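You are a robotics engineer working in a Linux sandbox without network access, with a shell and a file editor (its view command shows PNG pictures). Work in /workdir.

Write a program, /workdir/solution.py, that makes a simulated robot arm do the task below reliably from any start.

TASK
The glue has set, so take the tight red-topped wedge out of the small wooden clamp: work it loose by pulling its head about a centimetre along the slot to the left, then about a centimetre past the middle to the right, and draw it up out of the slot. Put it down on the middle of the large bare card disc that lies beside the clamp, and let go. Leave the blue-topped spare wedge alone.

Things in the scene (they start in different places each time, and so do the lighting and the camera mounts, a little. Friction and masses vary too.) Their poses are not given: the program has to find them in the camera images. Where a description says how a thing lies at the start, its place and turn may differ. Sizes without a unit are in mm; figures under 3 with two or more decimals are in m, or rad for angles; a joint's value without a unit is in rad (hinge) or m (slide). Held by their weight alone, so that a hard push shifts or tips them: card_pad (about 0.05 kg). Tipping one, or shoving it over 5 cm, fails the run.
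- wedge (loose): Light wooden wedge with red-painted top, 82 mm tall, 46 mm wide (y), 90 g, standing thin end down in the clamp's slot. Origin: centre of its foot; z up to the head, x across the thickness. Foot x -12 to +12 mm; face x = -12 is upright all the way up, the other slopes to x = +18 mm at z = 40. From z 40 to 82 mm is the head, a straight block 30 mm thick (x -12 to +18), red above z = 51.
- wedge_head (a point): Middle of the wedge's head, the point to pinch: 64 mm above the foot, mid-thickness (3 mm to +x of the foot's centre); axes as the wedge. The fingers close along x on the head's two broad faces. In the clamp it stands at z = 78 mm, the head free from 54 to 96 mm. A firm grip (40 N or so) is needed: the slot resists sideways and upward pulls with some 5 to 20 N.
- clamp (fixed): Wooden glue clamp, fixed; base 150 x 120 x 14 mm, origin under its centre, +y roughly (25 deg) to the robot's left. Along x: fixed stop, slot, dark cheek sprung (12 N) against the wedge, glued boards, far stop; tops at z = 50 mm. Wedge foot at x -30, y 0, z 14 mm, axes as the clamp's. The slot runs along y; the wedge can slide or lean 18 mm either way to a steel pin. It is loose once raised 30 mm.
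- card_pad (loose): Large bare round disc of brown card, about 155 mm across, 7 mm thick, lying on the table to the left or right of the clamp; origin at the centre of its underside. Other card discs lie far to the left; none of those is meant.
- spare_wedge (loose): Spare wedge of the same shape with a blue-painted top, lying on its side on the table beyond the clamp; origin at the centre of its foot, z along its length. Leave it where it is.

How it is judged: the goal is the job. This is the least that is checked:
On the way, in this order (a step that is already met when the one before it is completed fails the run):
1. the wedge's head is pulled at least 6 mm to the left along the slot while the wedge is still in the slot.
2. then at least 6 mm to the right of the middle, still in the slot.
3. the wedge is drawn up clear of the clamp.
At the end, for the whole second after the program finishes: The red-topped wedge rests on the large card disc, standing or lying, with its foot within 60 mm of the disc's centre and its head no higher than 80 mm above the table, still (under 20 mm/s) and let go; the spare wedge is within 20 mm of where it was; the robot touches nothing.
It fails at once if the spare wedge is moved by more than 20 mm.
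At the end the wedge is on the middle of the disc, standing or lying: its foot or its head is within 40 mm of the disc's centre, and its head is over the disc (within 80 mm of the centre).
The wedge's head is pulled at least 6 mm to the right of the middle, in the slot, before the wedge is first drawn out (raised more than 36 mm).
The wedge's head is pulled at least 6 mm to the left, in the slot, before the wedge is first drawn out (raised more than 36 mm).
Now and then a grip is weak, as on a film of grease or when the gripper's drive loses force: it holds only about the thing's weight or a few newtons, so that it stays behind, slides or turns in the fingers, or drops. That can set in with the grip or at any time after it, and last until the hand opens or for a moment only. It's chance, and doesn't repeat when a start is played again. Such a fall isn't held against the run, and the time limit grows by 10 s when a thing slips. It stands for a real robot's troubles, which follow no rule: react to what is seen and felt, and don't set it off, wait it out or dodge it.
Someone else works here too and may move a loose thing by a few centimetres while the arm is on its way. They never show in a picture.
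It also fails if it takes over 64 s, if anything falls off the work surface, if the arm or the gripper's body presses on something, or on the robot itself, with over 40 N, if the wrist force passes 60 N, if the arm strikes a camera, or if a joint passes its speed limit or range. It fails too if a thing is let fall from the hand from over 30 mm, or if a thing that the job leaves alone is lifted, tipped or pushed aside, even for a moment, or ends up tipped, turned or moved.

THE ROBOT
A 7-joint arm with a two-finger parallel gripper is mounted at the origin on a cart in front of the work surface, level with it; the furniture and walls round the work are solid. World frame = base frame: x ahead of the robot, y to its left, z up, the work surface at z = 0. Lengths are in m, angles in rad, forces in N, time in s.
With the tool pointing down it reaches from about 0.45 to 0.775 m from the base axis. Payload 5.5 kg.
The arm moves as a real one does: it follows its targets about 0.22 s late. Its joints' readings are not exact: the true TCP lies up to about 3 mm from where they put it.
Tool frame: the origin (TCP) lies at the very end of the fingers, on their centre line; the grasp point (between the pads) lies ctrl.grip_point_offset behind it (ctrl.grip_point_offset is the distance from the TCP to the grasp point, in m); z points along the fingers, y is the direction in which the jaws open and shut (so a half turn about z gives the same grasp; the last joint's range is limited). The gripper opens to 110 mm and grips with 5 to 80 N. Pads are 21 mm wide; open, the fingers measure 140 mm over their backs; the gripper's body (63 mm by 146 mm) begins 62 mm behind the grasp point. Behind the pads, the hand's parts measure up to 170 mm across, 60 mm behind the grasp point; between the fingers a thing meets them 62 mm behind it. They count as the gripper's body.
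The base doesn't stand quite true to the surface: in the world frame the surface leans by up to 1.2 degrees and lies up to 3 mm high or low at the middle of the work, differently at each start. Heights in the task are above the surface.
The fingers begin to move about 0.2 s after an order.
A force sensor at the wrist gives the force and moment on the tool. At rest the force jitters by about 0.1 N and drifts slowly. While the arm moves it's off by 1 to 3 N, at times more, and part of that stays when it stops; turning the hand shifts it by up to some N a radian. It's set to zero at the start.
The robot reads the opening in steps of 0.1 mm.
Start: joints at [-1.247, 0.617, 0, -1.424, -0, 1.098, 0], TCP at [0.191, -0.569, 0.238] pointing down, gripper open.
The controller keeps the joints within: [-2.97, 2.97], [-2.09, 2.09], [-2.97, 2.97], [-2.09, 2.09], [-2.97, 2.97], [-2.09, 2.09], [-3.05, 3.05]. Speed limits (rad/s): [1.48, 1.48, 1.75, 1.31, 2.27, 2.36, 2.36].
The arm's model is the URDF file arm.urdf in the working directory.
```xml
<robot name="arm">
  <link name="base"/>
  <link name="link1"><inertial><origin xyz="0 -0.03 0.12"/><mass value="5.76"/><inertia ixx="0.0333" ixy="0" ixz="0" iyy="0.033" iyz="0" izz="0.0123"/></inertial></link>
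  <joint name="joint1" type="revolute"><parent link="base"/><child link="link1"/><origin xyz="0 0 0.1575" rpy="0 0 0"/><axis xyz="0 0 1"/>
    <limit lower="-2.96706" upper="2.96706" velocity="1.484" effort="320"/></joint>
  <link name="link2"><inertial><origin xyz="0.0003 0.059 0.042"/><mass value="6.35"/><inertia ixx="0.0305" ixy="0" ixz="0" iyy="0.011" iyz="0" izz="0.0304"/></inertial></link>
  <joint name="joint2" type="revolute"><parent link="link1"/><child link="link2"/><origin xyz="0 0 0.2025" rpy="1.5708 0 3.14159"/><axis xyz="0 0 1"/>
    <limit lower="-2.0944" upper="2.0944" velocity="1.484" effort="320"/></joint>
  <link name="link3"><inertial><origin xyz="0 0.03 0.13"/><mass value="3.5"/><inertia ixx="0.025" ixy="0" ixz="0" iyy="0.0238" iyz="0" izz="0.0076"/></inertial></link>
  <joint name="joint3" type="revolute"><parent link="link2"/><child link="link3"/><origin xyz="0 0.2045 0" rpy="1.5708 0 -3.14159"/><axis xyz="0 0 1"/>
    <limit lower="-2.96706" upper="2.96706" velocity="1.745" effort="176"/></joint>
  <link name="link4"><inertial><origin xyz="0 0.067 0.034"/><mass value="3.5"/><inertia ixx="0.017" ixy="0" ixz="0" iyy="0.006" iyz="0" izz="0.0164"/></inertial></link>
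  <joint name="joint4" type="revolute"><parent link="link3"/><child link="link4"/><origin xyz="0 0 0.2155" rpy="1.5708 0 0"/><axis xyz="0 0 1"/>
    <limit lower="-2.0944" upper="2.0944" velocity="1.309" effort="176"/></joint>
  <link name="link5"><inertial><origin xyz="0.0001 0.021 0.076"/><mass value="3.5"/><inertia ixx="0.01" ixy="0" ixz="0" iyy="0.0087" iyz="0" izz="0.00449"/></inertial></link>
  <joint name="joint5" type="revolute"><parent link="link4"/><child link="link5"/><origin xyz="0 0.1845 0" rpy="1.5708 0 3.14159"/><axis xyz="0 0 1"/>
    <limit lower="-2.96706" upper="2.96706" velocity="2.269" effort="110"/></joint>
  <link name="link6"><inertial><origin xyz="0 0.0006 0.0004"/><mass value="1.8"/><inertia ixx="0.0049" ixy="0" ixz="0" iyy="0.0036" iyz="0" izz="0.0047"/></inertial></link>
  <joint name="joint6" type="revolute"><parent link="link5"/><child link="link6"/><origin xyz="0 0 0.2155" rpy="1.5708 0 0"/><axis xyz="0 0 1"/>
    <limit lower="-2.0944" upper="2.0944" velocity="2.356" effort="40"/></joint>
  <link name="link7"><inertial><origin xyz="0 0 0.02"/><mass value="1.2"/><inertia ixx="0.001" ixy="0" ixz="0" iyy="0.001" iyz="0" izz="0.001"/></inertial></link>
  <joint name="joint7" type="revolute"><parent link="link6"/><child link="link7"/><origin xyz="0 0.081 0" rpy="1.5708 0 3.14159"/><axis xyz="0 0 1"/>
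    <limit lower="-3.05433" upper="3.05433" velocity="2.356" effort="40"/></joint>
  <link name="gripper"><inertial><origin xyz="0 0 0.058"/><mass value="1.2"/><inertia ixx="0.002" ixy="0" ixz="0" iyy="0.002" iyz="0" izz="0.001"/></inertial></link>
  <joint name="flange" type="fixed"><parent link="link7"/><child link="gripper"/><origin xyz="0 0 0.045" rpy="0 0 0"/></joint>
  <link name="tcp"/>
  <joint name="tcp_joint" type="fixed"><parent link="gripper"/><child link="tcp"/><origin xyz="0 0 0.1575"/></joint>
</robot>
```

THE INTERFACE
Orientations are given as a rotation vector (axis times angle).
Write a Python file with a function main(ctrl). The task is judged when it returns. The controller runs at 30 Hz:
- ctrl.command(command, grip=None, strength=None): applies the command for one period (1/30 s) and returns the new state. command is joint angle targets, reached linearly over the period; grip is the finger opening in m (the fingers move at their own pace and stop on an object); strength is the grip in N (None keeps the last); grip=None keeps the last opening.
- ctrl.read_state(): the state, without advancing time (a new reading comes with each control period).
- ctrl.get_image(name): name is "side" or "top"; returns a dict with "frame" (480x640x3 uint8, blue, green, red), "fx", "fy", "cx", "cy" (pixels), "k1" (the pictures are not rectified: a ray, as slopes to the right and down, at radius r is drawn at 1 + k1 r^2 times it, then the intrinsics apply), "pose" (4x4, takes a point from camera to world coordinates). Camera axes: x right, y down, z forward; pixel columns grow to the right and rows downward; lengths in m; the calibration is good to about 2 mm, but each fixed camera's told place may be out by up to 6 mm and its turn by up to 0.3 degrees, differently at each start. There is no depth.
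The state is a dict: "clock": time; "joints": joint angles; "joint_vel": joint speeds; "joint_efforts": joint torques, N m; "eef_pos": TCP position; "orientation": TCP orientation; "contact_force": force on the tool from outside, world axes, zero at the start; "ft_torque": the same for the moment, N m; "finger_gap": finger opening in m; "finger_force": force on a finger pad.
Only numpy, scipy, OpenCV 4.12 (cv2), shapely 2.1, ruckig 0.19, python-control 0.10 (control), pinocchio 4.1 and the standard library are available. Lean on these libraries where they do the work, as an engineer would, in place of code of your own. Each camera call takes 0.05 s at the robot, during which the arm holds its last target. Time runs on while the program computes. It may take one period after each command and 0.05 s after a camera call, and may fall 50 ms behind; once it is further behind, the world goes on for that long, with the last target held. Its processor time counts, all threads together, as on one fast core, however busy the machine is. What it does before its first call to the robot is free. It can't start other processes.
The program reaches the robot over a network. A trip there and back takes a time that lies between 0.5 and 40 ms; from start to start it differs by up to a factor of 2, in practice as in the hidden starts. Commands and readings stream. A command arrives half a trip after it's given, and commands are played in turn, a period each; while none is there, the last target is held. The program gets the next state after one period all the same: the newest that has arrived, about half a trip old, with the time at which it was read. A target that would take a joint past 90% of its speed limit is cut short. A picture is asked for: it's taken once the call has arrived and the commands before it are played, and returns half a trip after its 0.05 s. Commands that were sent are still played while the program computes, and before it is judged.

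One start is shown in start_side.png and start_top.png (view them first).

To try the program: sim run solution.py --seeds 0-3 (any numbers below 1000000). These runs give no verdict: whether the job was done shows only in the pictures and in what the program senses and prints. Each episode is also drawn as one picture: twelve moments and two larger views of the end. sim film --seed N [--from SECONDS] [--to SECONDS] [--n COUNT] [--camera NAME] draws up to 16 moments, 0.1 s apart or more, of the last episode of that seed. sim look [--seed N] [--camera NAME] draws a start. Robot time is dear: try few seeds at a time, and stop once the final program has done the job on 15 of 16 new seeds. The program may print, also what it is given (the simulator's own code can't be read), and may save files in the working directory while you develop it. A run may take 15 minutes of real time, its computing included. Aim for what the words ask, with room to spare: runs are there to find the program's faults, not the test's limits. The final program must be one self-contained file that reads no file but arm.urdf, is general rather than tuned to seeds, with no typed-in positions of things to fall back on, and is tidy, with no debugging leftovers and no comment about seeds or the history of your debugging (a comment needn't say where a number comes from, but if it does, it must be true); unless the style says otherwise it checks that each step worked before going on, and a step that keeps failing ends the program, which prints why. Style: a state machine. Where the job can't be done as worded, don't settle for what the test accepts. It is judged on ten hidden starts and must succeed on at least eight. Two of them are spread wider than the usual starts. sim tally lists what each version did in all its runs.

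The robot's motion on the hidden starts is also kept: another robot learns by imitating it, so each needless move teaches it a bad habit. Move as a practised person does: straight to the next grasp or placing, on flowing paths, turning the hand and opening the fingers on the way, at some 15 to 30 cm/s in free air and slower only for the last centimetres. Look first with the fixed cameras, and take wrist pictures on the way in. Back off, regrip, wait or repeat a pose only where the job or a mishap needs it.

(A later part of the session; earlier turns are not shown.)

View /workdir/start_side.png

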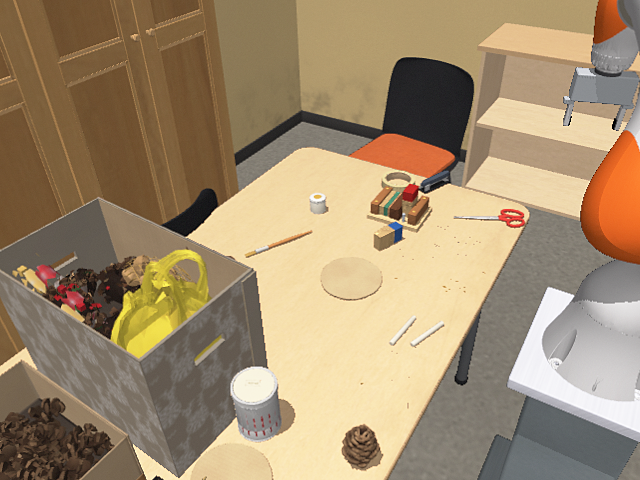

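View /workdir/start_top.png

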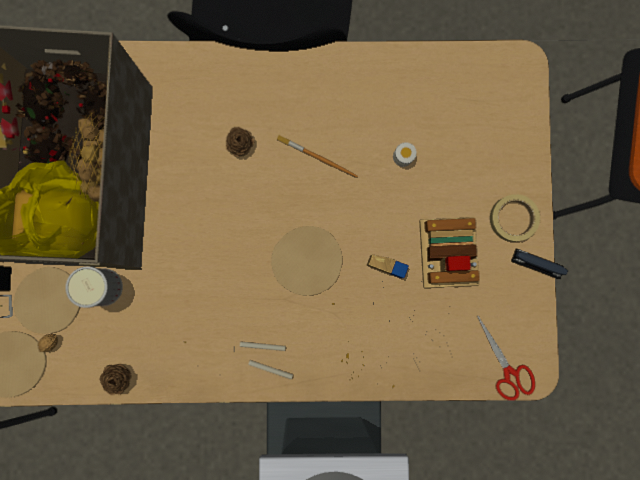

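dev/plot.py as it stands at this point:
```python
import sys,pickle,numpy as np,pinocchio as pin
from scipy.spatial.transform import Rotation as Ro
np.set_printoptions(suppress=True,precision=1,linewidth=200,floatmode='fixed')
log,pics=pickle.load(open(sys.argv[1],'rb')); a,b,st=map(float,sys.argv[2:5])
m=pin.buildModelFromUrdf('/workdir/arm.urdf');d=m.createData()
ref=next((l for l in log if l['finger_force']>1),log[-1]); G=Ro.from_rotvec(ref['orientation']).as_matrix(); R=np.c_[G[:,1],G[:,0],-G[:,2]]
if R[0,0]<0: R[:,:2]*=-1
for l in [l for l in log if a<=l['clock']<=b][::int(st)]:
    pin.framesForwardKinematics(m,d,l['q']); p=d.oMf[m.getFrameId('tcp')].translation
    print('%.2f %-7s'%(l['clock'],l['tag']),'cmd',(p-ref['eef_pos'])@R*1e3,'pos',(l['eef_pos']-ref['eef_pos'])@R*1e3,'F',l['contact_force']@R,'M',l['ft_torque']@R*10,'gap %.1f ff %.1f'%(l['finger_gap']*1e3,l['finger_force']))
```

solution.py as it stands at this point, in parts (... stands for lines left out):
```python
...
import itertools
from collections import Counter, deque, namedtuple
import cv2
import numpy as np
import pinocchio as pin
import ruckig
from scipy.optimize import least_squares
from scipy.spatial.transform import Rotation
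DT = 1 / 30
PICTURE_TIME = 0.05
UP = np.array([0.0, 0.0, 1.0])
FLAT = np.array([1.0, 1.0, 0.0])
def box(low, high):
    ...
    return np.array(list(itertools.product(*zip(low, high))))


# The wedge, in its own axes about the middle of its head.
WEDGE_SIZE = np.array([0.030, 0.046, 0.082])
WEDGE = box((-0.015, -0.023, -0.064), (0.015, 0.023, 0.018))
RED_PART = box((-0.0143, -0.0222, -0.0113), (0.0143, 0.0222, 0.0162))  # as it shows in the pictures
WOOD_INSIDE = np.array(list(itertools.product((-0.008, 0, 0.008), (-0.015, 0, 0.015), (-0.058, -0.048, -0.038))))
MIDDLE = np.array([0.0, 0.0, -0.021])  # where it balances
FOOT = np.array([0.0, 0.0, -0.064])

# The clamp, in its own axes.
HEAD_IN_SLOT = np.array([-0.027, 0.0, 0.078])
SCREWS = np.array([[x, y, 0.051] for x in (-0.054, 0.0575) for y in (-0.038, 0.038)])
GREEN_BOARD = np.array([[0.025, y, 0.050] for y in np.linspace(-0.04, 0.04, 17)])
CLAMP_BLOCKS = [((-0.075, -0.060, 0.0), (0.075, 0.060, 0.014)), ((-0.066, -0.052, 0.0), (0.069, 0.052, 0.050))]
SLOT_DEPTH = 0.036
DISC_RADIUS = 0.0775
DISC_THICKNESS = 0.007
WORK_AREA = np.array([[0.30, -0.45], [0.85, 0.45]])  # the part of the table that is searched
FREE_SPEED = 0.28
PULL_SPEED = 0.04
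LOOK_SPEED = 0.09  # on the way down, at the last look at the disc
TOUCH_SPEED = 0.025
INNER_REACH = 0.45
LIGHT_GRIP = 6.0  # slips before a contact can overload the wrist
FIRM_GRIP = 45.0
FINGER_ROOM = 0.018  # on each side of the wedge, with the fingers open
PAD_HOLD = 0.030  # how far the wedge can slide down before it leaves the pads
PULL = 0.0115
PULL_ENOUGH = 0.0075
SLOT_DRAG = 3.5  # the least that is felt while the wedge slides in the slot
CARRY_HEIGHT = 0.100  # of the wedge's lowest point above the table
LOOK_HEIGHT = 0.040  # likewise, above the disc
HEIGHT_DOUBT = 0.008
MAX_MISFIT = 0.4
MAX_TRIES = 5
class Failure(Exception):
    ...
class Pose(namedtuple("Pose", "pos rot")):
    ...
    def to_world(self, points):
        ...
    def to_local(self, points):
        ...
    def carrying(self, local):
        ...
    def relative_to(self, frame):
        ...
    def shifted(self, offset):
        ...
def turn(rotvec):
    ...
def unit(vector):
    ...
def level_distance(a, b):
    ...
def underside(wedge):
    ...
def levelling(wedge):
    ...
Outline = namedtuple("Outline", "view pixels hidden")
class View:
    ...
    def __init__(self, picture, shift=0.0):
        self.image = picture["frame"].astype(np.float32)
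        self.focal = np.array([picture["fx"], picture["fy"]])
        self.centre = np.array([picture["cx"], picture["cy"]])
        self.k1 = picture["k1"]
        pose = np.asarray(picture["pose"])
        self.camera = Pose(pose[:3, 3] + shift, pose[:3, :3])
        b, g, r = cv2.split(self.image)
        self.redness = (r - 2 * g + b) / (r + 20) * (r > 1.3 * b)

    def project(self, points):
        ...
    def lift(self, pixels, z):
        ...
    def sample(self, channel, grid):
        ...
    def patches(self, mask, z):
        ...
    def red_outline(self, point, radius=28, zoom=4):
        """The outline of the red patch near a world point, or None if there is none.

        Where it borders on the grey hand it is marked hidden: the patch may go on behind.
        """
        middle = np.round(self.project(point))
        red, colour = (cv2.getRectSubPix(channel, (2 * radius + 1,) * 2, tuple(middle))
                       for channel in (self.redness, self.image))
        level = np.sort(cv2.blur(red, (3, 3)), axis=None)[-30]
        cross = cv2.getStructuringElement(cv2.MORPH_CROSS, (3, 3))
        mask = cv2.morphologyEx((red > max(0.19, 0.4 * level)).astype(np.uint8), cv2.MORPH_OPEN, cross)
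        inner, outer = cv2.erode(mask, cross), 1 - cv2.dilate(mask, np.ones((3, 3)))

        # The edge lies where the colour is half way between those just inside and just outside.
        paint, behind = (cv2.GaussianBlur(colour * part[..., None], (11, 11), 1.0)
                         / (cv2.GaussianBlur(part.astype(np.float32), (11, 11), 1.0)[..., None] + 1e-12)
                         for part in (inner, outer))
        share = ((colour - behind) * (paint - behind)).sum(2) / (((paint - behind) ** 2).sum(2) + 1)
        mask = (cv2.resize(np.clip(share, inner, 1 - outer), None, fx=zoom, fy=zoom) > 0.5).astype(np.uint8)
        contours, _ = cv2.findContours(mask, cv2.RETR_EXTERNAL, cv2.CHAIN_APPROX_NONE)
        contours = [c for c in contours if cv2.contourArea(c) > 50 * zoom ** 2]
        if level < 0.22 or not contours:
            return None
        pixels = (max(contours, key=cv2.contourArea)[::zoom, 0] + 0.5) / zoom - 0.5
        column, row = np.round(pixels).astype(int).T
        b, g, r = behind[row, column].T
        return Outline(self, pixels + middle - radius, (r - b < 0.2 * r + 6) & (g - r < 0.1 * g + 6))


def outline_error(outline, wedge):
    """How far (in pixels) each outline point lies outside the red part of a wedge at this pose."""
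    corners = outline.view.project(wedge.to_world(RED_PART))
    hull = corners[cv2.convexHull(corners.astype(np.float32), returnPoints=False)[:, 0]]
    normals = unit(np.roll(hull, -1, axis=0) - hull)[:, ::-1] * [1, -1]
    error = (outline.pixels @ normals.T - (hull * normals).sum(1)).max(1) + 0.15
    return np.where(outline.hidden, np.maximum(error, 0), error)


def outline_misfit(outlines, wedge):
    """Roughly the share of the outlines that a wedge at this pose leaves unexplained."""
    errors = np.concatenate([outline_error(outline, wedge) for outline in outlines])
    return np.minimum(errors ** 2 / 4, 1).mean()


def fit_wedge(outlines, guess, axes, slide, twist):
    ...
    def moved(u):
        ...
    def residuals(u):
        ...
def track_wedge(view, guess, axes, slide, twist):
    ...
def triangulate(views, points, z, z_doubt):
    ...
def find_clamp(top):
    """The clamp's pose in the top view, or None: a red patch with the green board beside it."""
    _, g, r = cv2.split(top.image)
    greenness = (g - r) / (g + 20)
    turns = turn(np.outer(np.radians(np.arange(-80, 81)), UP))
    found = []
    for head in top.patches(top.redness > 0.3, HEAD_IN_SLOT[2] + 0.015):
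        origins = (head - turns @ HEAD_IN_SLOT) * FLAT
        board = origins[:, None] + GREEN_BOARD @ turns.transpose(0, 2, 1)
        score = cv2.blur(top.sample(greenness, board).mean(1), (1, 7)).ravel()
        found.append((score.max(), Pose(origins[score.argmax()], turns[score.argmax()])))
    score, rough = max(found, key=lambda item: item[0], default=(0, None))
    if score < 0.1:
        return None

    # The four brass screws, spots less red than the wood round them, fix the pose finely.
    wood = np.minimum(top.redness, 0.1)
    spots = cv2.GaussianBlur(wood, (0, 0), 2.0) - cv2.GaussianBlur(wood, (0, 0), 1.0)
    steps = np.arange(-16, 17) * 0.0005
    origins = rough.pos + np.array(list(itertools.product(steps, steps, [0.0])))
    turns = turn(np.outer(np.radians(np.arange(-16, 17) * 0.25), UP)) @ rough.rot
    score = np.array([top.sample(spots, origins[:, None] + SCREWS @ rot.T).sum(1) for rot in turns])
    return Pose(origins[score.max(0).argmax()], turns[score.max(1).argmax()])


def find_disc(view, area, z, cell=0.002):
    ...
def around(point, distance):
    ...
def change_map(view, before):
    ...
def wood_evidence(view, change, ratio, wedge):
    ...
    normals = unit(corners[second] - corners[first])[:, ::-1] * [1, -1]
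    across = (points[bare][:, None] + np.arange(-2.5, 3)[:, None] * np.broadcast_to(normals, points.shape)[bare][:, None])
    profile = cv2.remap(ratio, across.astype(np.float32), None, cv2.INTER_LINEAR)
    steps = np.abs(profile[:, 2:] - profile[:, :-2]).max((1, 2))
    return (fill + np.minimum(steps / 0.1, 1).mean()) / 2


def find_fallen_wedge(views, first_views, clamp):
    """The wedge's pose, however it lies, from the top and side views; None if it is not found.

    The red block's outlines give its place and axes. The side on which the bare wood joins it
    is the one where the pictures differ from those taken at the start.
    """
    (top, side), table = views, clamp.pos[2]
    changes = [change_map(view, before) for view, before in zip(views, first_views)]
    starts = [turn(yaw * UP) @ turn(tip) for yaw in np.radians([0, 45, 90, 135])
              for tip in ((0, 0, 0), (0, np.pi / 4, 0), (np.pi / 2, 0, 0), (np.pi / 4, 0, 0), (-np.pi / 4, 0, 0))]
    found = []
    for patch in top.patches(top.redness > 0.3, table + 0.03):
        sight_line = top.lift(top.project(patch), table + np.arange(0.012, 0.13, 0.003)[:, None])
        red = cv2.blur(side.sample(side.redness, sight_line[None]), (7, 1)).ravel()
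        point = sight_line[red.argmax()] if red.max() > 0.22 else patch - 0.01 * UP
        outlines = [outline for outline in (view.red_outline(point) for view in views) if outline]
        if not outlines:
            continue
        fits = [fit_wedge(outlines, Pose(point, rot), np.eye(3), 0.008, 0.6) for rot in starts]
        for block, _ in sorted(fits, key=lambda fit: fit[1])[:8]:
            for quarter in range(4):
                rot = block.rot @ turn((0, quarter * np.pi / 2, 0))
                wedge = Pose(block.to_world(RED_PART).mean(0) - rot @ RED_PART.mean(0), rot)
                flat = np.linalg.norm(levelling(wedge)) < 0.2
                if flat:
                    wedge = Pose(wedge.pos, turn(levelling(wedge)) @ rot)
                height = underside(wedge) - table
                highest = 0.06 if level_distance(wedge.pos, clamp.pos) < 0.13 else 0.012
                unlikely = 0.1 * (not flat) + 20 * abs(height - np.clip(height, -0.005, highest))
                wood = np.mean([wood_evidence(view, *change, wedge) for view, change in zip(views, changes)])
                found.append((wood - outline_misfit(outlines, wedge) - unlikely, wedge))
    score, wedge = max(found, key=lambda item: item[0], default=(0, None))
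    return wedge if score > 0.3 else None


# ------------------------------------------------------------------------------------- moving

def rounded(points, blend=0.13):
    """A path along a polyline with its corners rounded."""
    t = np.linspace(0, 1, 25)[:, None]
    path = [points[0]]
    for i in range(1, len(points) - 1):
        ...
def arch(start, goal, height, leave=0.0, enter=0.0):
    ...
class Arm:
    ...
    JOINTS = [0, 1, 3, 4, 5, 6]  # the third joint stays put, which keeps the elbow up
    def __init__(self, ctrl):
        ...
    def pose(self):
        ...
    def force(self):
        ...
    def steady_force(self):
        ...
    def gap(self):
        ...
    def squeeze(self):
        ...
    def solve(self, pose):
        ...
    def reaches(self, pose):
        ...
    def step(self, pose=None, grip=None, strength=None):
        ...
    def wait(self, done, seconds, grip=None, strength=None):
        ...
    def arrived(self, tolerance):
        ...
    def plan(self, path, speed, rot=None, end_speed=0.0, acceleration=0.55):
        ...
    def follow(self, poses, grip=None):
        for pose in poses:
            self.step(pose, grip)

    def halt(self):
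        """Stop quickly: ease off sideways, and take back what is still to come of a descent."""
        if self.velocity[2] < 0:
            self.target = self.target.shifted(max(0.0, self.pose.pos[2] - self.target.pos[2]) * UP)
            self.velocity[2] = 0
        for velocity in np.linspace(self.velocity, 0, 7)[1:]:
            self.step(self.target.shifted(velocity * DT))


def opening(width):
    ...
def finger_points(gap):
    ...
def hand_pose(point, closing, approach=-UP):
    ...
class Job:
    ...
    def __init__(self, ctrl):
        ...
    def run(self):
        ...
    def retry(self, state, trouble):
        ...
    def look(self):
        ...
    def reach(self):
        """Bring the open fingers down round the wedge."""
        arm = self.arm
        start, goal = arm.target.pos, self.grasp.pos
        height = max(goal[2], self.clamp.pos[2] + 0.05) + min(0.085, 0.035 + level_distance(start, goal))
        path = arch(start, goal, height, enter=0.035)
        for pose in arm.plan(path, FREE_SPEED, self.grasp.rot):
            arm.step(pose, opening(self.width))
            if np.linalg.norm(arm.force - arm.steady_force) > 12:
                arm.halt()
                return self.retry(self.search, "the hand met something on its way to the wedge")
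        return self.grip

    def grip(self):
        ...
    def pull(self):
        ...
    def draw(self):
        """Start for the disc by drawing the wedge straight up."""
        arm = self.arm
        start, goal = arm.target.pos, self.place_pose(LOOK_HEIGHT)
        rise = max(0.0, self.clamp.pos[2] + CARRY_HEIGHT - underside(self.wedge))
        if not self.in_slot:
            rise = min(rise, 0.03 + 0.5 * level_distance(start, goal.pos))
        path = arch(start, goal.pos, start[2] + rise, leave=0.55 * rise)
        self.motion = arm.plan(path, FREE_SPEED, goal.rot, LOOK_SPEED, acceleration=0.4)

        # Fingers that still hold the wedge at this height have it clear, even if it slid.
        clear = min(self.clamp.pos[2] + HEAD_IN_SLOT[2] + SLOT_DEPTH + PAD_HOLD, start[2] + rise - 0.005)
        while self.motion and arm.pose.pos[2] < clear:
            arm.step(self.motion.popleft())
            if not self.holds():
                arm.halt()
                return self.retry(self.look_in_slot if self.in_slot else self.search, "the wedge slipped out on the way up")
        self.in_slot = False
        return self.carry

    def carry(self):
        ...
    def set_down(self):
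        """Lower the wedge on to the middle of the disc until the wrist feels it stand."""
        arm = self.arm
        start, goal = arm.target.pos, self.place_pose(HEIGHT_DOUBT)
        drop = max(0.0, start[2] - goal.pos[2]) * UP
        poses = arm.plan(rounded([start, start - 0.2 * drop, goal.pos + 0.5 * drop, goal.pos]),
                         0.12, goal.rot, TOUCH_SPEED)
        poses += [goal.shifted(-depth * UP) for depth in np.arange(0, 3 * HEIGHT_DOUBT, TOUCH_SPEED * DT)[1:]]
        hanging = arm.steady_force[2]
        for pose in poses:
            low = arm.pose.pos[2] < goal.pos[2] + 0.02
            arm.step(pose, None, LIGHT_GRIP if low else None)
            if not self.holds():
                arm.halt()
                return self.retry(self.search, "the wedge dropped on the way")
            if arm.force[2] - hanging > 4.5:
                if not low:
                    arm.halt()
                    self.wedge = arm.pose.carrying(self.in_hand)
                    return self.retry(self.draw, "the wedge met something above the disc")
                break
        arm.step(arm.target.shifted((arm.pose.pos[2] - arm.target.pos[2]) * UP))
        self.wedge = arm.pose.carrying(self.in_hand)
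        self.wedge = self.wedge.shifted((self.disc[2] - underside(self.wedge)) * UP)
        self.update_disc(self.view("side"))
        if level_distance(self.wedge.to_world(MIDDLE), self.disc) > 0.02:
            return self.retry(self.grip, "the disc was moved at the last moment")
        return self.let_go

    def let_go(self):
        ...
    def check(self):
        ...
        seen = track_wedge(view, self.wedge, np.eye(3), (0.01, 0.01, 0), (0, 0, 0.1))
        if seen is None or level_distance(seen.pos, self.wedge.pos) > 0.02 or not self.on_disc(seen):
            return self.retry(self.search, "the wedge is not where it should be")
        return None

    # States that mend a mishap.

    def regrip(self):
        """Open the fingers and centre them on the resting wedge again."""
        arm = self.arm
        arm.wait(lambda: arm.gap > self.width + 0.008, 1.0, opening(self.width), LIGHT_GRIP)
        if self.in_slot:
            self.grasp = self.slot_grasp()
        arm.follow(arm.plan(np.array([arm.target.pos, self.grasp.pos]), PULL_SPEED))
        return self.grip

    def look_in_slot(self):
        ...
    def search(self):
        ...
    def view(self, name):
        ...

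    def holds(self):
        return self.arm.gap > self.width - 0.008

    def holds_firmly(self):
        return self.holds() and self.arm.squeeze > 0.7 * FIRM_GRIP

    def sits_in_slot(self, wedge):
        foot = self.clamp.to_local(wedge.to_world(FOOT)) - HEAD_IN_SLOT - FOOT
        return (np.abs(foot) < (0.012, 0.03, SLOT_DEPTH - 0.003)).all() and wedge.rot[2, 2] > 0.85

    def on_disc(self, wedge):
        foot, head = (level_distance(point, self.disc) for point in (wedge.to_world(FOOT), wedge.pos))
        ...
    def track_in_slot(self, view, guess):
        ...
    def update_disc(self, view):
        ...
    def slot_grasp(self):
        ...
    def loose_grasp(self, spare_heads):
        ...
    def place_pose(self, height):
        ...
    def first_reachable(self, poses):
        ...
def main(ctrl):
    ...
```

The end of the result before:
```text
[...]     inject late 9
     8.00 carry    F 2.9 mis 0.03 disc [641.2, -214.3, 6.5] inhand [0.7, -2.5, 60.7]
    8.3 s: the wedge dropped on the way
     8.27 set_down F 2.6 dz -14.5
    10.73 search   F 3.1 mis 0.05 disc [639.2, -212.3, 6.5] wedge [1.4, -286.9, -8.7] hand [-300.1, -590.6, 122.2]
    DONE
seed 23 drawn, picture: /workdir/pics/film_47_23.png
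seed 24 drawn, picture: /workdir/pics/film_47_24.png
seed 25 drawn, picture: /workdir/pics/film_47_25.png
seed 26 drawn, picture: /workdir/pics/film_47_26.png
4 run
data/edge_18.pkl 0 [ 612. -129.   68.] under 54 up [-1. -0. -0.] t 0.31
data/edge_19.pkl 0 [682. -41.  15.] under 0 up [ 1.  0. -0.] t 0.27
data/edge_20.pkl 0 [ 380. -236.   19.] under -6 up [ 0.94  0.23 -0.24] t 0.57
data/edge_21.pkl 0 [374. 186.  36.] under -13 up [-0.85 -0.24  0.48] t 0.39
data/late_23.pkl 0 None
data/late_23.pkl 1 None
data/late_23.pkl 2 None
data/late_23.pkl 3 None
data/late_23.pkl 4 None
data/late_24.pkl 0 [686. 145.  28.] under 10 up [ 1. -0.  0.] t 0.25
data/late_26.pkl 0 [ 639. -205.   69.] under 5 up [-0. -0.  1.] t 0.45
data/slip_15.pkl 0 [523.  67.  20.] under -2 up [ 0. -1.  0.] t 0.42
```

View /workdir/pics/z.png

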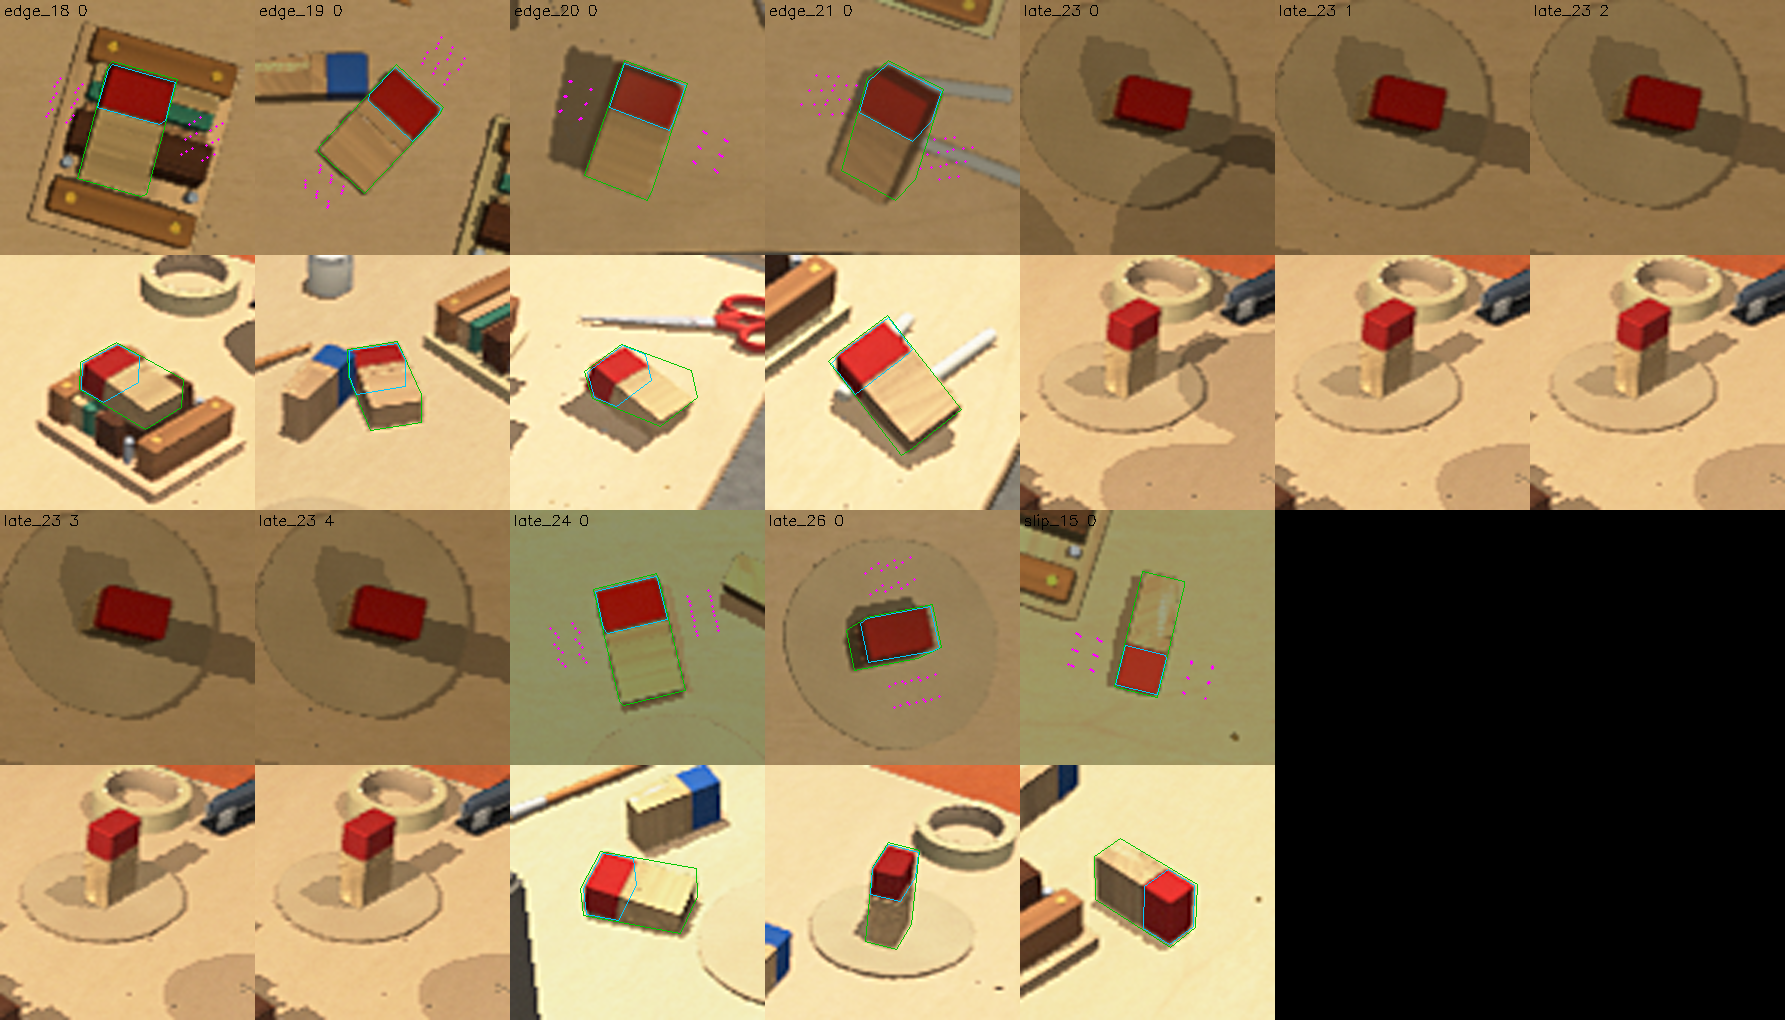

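```bash
cd /workdir; python3 dev/plot.py data/late_25.pkl 7.6 8.4 1; python3 - <<'E'
s=open('solution.py').read()
def rep(a,b):
    global s
    assert s.count(a)>=1,a
    s=s.replace(a,b)
def between(a,b,new):
    global s
    i=s.index(a); j=s.index(b,i); s=s[:i]+new+s[j:]
rep("WOOD_INSIDE =","WOOD_PART = box((-0.0143, -0.0222, -0.064), (0.0143, 0.0222, -0.0113))\nWOOD_INSIDE =")
rep('''        self.redness = (r - 2 * g + b) / (r + 20) * (r > 1.3 * b)
''','''        self.redness = (r - 2 * g + b) / (r + 20) * (r > 1.3 * b)
        self.paint = self.redness * (g - b < 0.17 * (r + 20))  # red, but not orange
''')
rep("for channel in (self.redness, self.image))","for channel in (self.paint, self.image))")
rep("top.patches(top.redness > 0.3,","top.patches(top.paint > 0.3,")
rep("side.sample(side.redness,","side.sample(side.paint,")
rep("pixels = (max(contours, key=cv2.contourArea)[::zoom, 0] + 0.5) / zoom - 0.5","nearest = max(contours, key=lambda c: cv2.pointPolygonTest(c, (radius * zoom,) * 2, True))\n        pixels = (nearest[::zoom, 0] + 0.5) / zoom - 0.5")
between("def outline_error","def outline_misfit",'''def outside(pixels, corners):
    """How far pixels lie outside the convex hull of some corners (negative inside)."""
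    hull = corners[cv2.convexHull(corners.astype(np.float32), returnPoints=False)[:, 0]]
    normals = unit(np.roll(hull, -1, axis=0) - hull)[:, ::-1] * [1, -1]
    return (pixels @ normals.T - (hull * normals).sum(1)).max(1)


def outline_error(outline, wedge):
    """How far (in pixels) each outline point lies outside the red that a wedge at this pose shows."""
    view, pixels, hidden = outline
    error = outside(pixels, view.project(wedge.to_world(RED_PART)))
    if wedge.to_local(view.camera.pos)[2] < 0:  # the bare wood is in front
        error = np.maximum(error, -outside(pixels, view.project(wedge.to_world(WOOD_PART))))
    return np.where(hidden, np.maximum(error, 0), error)


''')
between("def find_fallen_wedge","# ------------------------------------------------------------------------------------- moving",'''def find_fallen_wedge(views, first_views, clamp):
    """The wedge's pose, however it lies, from the top and side views; None if it is not found.

    Poses fitted to the red outlines are ranked by their misfit, by how well their bare wood
    matches what has changed since the first views, and by whether a wedge could rest like that.
    """
    (top, side), table = views, clamp.pos[2]
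    changes = [change_map(view, before) for view, before in zip(views, first_views)]
    starts = Rotation.create_group("O").as_matrix()
    starts = starts[starts[:, :, 0].sum(1) > 0]  # the other half look the same
    starts = np.concatenate([turn(yaw * UP) @ starts for yaw in np.radians([0, 30, 60])])
    found = []
    for patch in top.patches(top.paint > 0.3, table + 0.03):
        sight_line = top.lift(top.project(patch), table + np.arange(0.012, 0.13, 0.003)[:, None])
        red = cv2.blur(side.sample(side.paint, sight_line[None]), (7, 1)).ravel()
        point = sight_line[red.argmax()] if red.max() > 0.22 else patch - 0.01 * UP
        outlines = [outline for outline in (view.red_outline(point) for view in views) if outline]
        for rot in starts if outlines else ():
            wedge, _ = fit_wedge(outlines, Pose(point, rot), np.eye(3), 0.008, 0.5)
            flat = np.linalg.norm(levelling(wedge)) < 0.2
            if flat:
                wedge = Pose(wedge.pos, turn(levelling(wedge)) @ wedge.rot)
            height = underside(wedge) - table
            highest = 0.06 if level_distance(wedge.pos, clamp.pos) < 0.13 else 0.012
            unlikely = 0.1 * (not flat) + 20 * abs(height - np.clip(height, -0.005, highest))
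            wood = np.mean([wood_evidence(view, *change, wedge) for view, change in zip(views, changes)])
            found.append((wood - outline_misfit(outlines, wedge) - unlikely, wedge))
    score, wedge = max(found, key=lambda item: item[0], default=(0, None))
    return wedge if score > 0.25 else None


''')
rep("        return self.arm.gap > self.width - 0.008\n","        return self.arm.gap > self.width - 0.008 and self.arm.squeeze > 0.05\n")
between('''        if self.velocity[2] < 0:''','''        for velocity in''','''        if self.velocity[2] < -0.01:
            self.target = self.target.shifted((self.pose.pos[2] - self.target.pos[2] + 0.01) * UP)
            self.velocity[2] = 0
''')
rep('''                arm.halt()
                return self.retry(self.look_in_slot if self.in_slot else self.search, "the wedge slipped out on the way up")''','''                return self.lost_hold(self.look_in_slot if self.in_slot else self.search)''')
rep('''                arm.halt()
                return self.retry(self.search, "the wedge dropped on the way")
        view =''','''                return self.lost_hold(self.search)
        view =''')
between("        for pose in poses:\n            low =","        self.update_disc(self.view(\"side\"))\n        if level",'''        for pose in poses:
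            if not self.holds():
                self.wedge = self.resting_under_hand()
                return self.lost_hold(self.let_go)
            low = arm.pose.pos[2] < goal.pos[2] + 0.02
            if arm.force[2] - hanging > 4.5:
                if low:
                    break
                return self.lost_hold(self.search)
            arm.step(pose, strength=LIGHT_GRIP if low else None)
        arm.step(arm.target.shifted((arm.pose.pos[2] - arm.target.pos[2]) * UP))
        self.wedge = self.resting_under_hand()
''')
rep('''    def regrip(self):''','''    def lost_hold(self, state):
        """Stop. Go on to `state` if the wedge is gone from the fingers, else set out with it afresh."""
        self.arm.halt()
        if not self.holds():
            return self.retry(state, "the wedge slipped out of the fingers")
        self.wedge = self.arm.target.carrying(self.in_hand)
        return self.retry(self.grip, "the wedge was jolted in the fingers")

    def regrip(self):''')
rep('''    def sits_in_slot''','''    def resting_under_hand(self):
        wedge = self.arm.pose.carrying(self.in_hand)
        return wedge.shifted((self.disc[2] - underside(wedge)) * UP)

    def sits_in_slot''')
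open('solution.py','w').write(s)
E
python3 dev/t6.py data/edge_*.pkl data/late_2[346].pkl data/slip_15.pkl data/drop_1*.pkl
```

View /workdir/pics/z.png

```text
7.60 carry   cmd [  45.5 -292.7   58.3] pos [  39.8 -248.2   77.2] F [ 0.1 -0.4 -1.1] M [-0.8 -0.3  0.0] gap 29.9 ff 44.8
7.63 carry   cmd [  46.1 -296.0   54.2] pos [  40.9 -255.7   75.0] F [-0.4 -0.5 -2.1] M [-0.9 -0.3  0.0] gap 29.9 ff 44.8
7.67 carry   cmd [  46.5 -298.6   50.0] pos [  41.9 -262.8   72.5] F [ 0.2 -0.8 -1.4] M [-1.1 -0.4  0.0] gap 29.9 ff 44.8
7.70 carry   cmd [  46.8 -300.5   45.9] pos [  42.9 -269.3   69.6] F [ 0.8 -1.5 -1.5] M [-1.0 -0.2  0.0] gap 29.9 ff 44.8
7.73 carry   cmd [  47.0 -301.7   42.1] pos [  43.7 -275.2   66.5] F [-0.8 -1.3 -1.0] M [-1.3 -0.4  0.1] gap 29.9 ff 44.8
7.77 carry   cmd [  47.1 -302.4   38.6] pos [  44.4 -280.4   63.2] F [-1.1 -1.8 -1.1] M [-1.3 -0.3  0.0] gap 29.9 ff 44.8
7.80 carry   cmd [  47.1 -302.7   35.4] pos [  45.0 -284.9   59.7] F [-0.7 -0.8 -0.8] M [-1.3 -0.2  0.1] gap 29.9 ff 44.8
7.83 carry   cmd [  47.1 -302.9   32.3] pos [  45.5 -288.8   56.0] F [-0.4 -1.2 -0.6] M [-1.3 -0.4  0.1] gap 29.9 ff 44.8
7.93 set_down cmd [  47.0 -303.0   29.2] pos [  46.4 -296.5   45.4] F [ 0.1 -1.3 -1.4] M [-0.8 -0.3  0.0] gap 29.9 ff 44.8
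7.97 set_down cmd [  46.5 -303.4   25.9] pos [  46.6 -298.1   42.5] F [-0.8 -0.6 -0.4] M [-0.6 -0.2 -0.1] gap 31.4 ff 0.0
8.00 set_down cmd [  45.4 -304.2   22.5] pos [  46.7 -299.3   40.0] F [0.2 0.2 0.9] M [-0.6 -0.2  0.1] gap 33.7 ff 0.0
8.03 set_down cmd [  44.0 -305.2   19.1] pos [  46.8 -300.3   37.6] F [ 0.8 -0.2  1.3] M [-0.4 -0.3  0.1] gap 34.9 ff 0.0
8.07 set_down cmd [  43.2 -305.7   15.3] pos [  46.8 -301.0   35.1] F [ 0.4 -0.1  0.9] M [-0.2 -0.5  0.1] gap 35.4 ff 0.0
8.10 set_down cmd [  42.8 -306.0   11.7] pos [  46.6 -301.8   32.5] F [0.5 0.4 1.9] M [-0.0  0.1  0.1] gap 35.8 ff 0.0
8.13 set_down cmd [  42.6 -306.2    8.5] pos [  46.2 -302.5   29.7] F [0.6 0.1 1.1] M [-0.2 -0.3  0.1] gap 35.9 ff 0.0
8.17 set_down cmd [  42.5 -306.3    5.8] pos [  45.7 -303.2   26.7] F [-0.1 -0.2  1.0] M [-0.2 -0.2 -0.1] gap 36.0 ff 0.0
8.20 set_down cmd [  42.4 -306.3    3.8] pos [  45.2 -303.8   23.6] F [-0.6 -0.0  0.7] M [-0.2 -0.3  0.0] gap 34.3 ff 0.0
8.23 set_down cmd [  42.4 -306.3    2.3] pos [  45.5 -304.5   21.0] F [  9.7   1.7 103.9] M [  3.7 -30.3  -1.0] gap 28.6 ff 58.5
data/edge_18.pkl 0 [ 612. -129.   68.] under 38 up [ 0.97 -0.01  0.24] t 0.64
data/edge_19.pkl 0 [680. -40.  17.] under 2 up [1. 0. 0.] t 0.65
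data/edge_20.pkl 0 [ 381. -235.   19.] under -12 up [0.98 0.07 0.2 ] t 1.22
data/edge_21.pkl 0 [373. 186.  33.] under -5 up [0.92 0.26 0.29] t 0.66
data/late_23.pkl 0 [ 612. -236.   72.] under 8 up [-0.  0.  1.] t 1.09
data/late_23.pkl 1 [ 612. -236.   72.] under 8 up [-0.  0.  1.] t 1.23
data/late_23.pkl 2 [ 612. -236.   72.] under 8 up [-0. -0.  1.] t 1.21
data/late_23.pkl 3 [ 612. -236.   72.] under 8 up [0. 0. 1.] t 1.19
data/late_23.pkl 4 [ 612. -236.   72.] under 8 up [0. 0. 1.] t 1.18
data/late_24.pkl 0 [686. 145.  28.] under -5 up [ 0.97 -0.08  0.21] t 0.58
data/late_26.pkl 0 [ 639. -205.   70.] under 6 up [-0.  0.  1.] t 1.19
data/slip_15.pkl 0 [523.  67.  20.] under -2 up [ 0. -1. -0.] t 1.24
data/drop_12.pkl 0 [415. 151.  12.] under -4 up [1. 0. 0.] t 0.62
data/drop_12.pkl 1 [519. 166.  12.] under -4 up [1. 0. 0.] t 0.69
data/drop_12.pkl 2 [574. 112.  13.] under -3 up [ 1.  0. -0.] t 0.55
data/drop_12.pkl 3 [594. 114.  14.] under -2 up [1. 0. 0.] t 0.54
data/drop_12.pkl 4 [591. 123.  14.] under -2 up [ 1. -0. -0.] t 0.58
data/drop_12.pkl 5 [513. 180.  12.] under -4 up [ 1. -0. -0.] t 0.76
data/drop_13.pkl 0 [407.  -1.  17.] under 1 up [ 1. -0. -0.] t 1.27
data/drop_13.pkl 1 [521. 131.  21.] under 6 up [ 1.  0. -0.] t 0.63
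```

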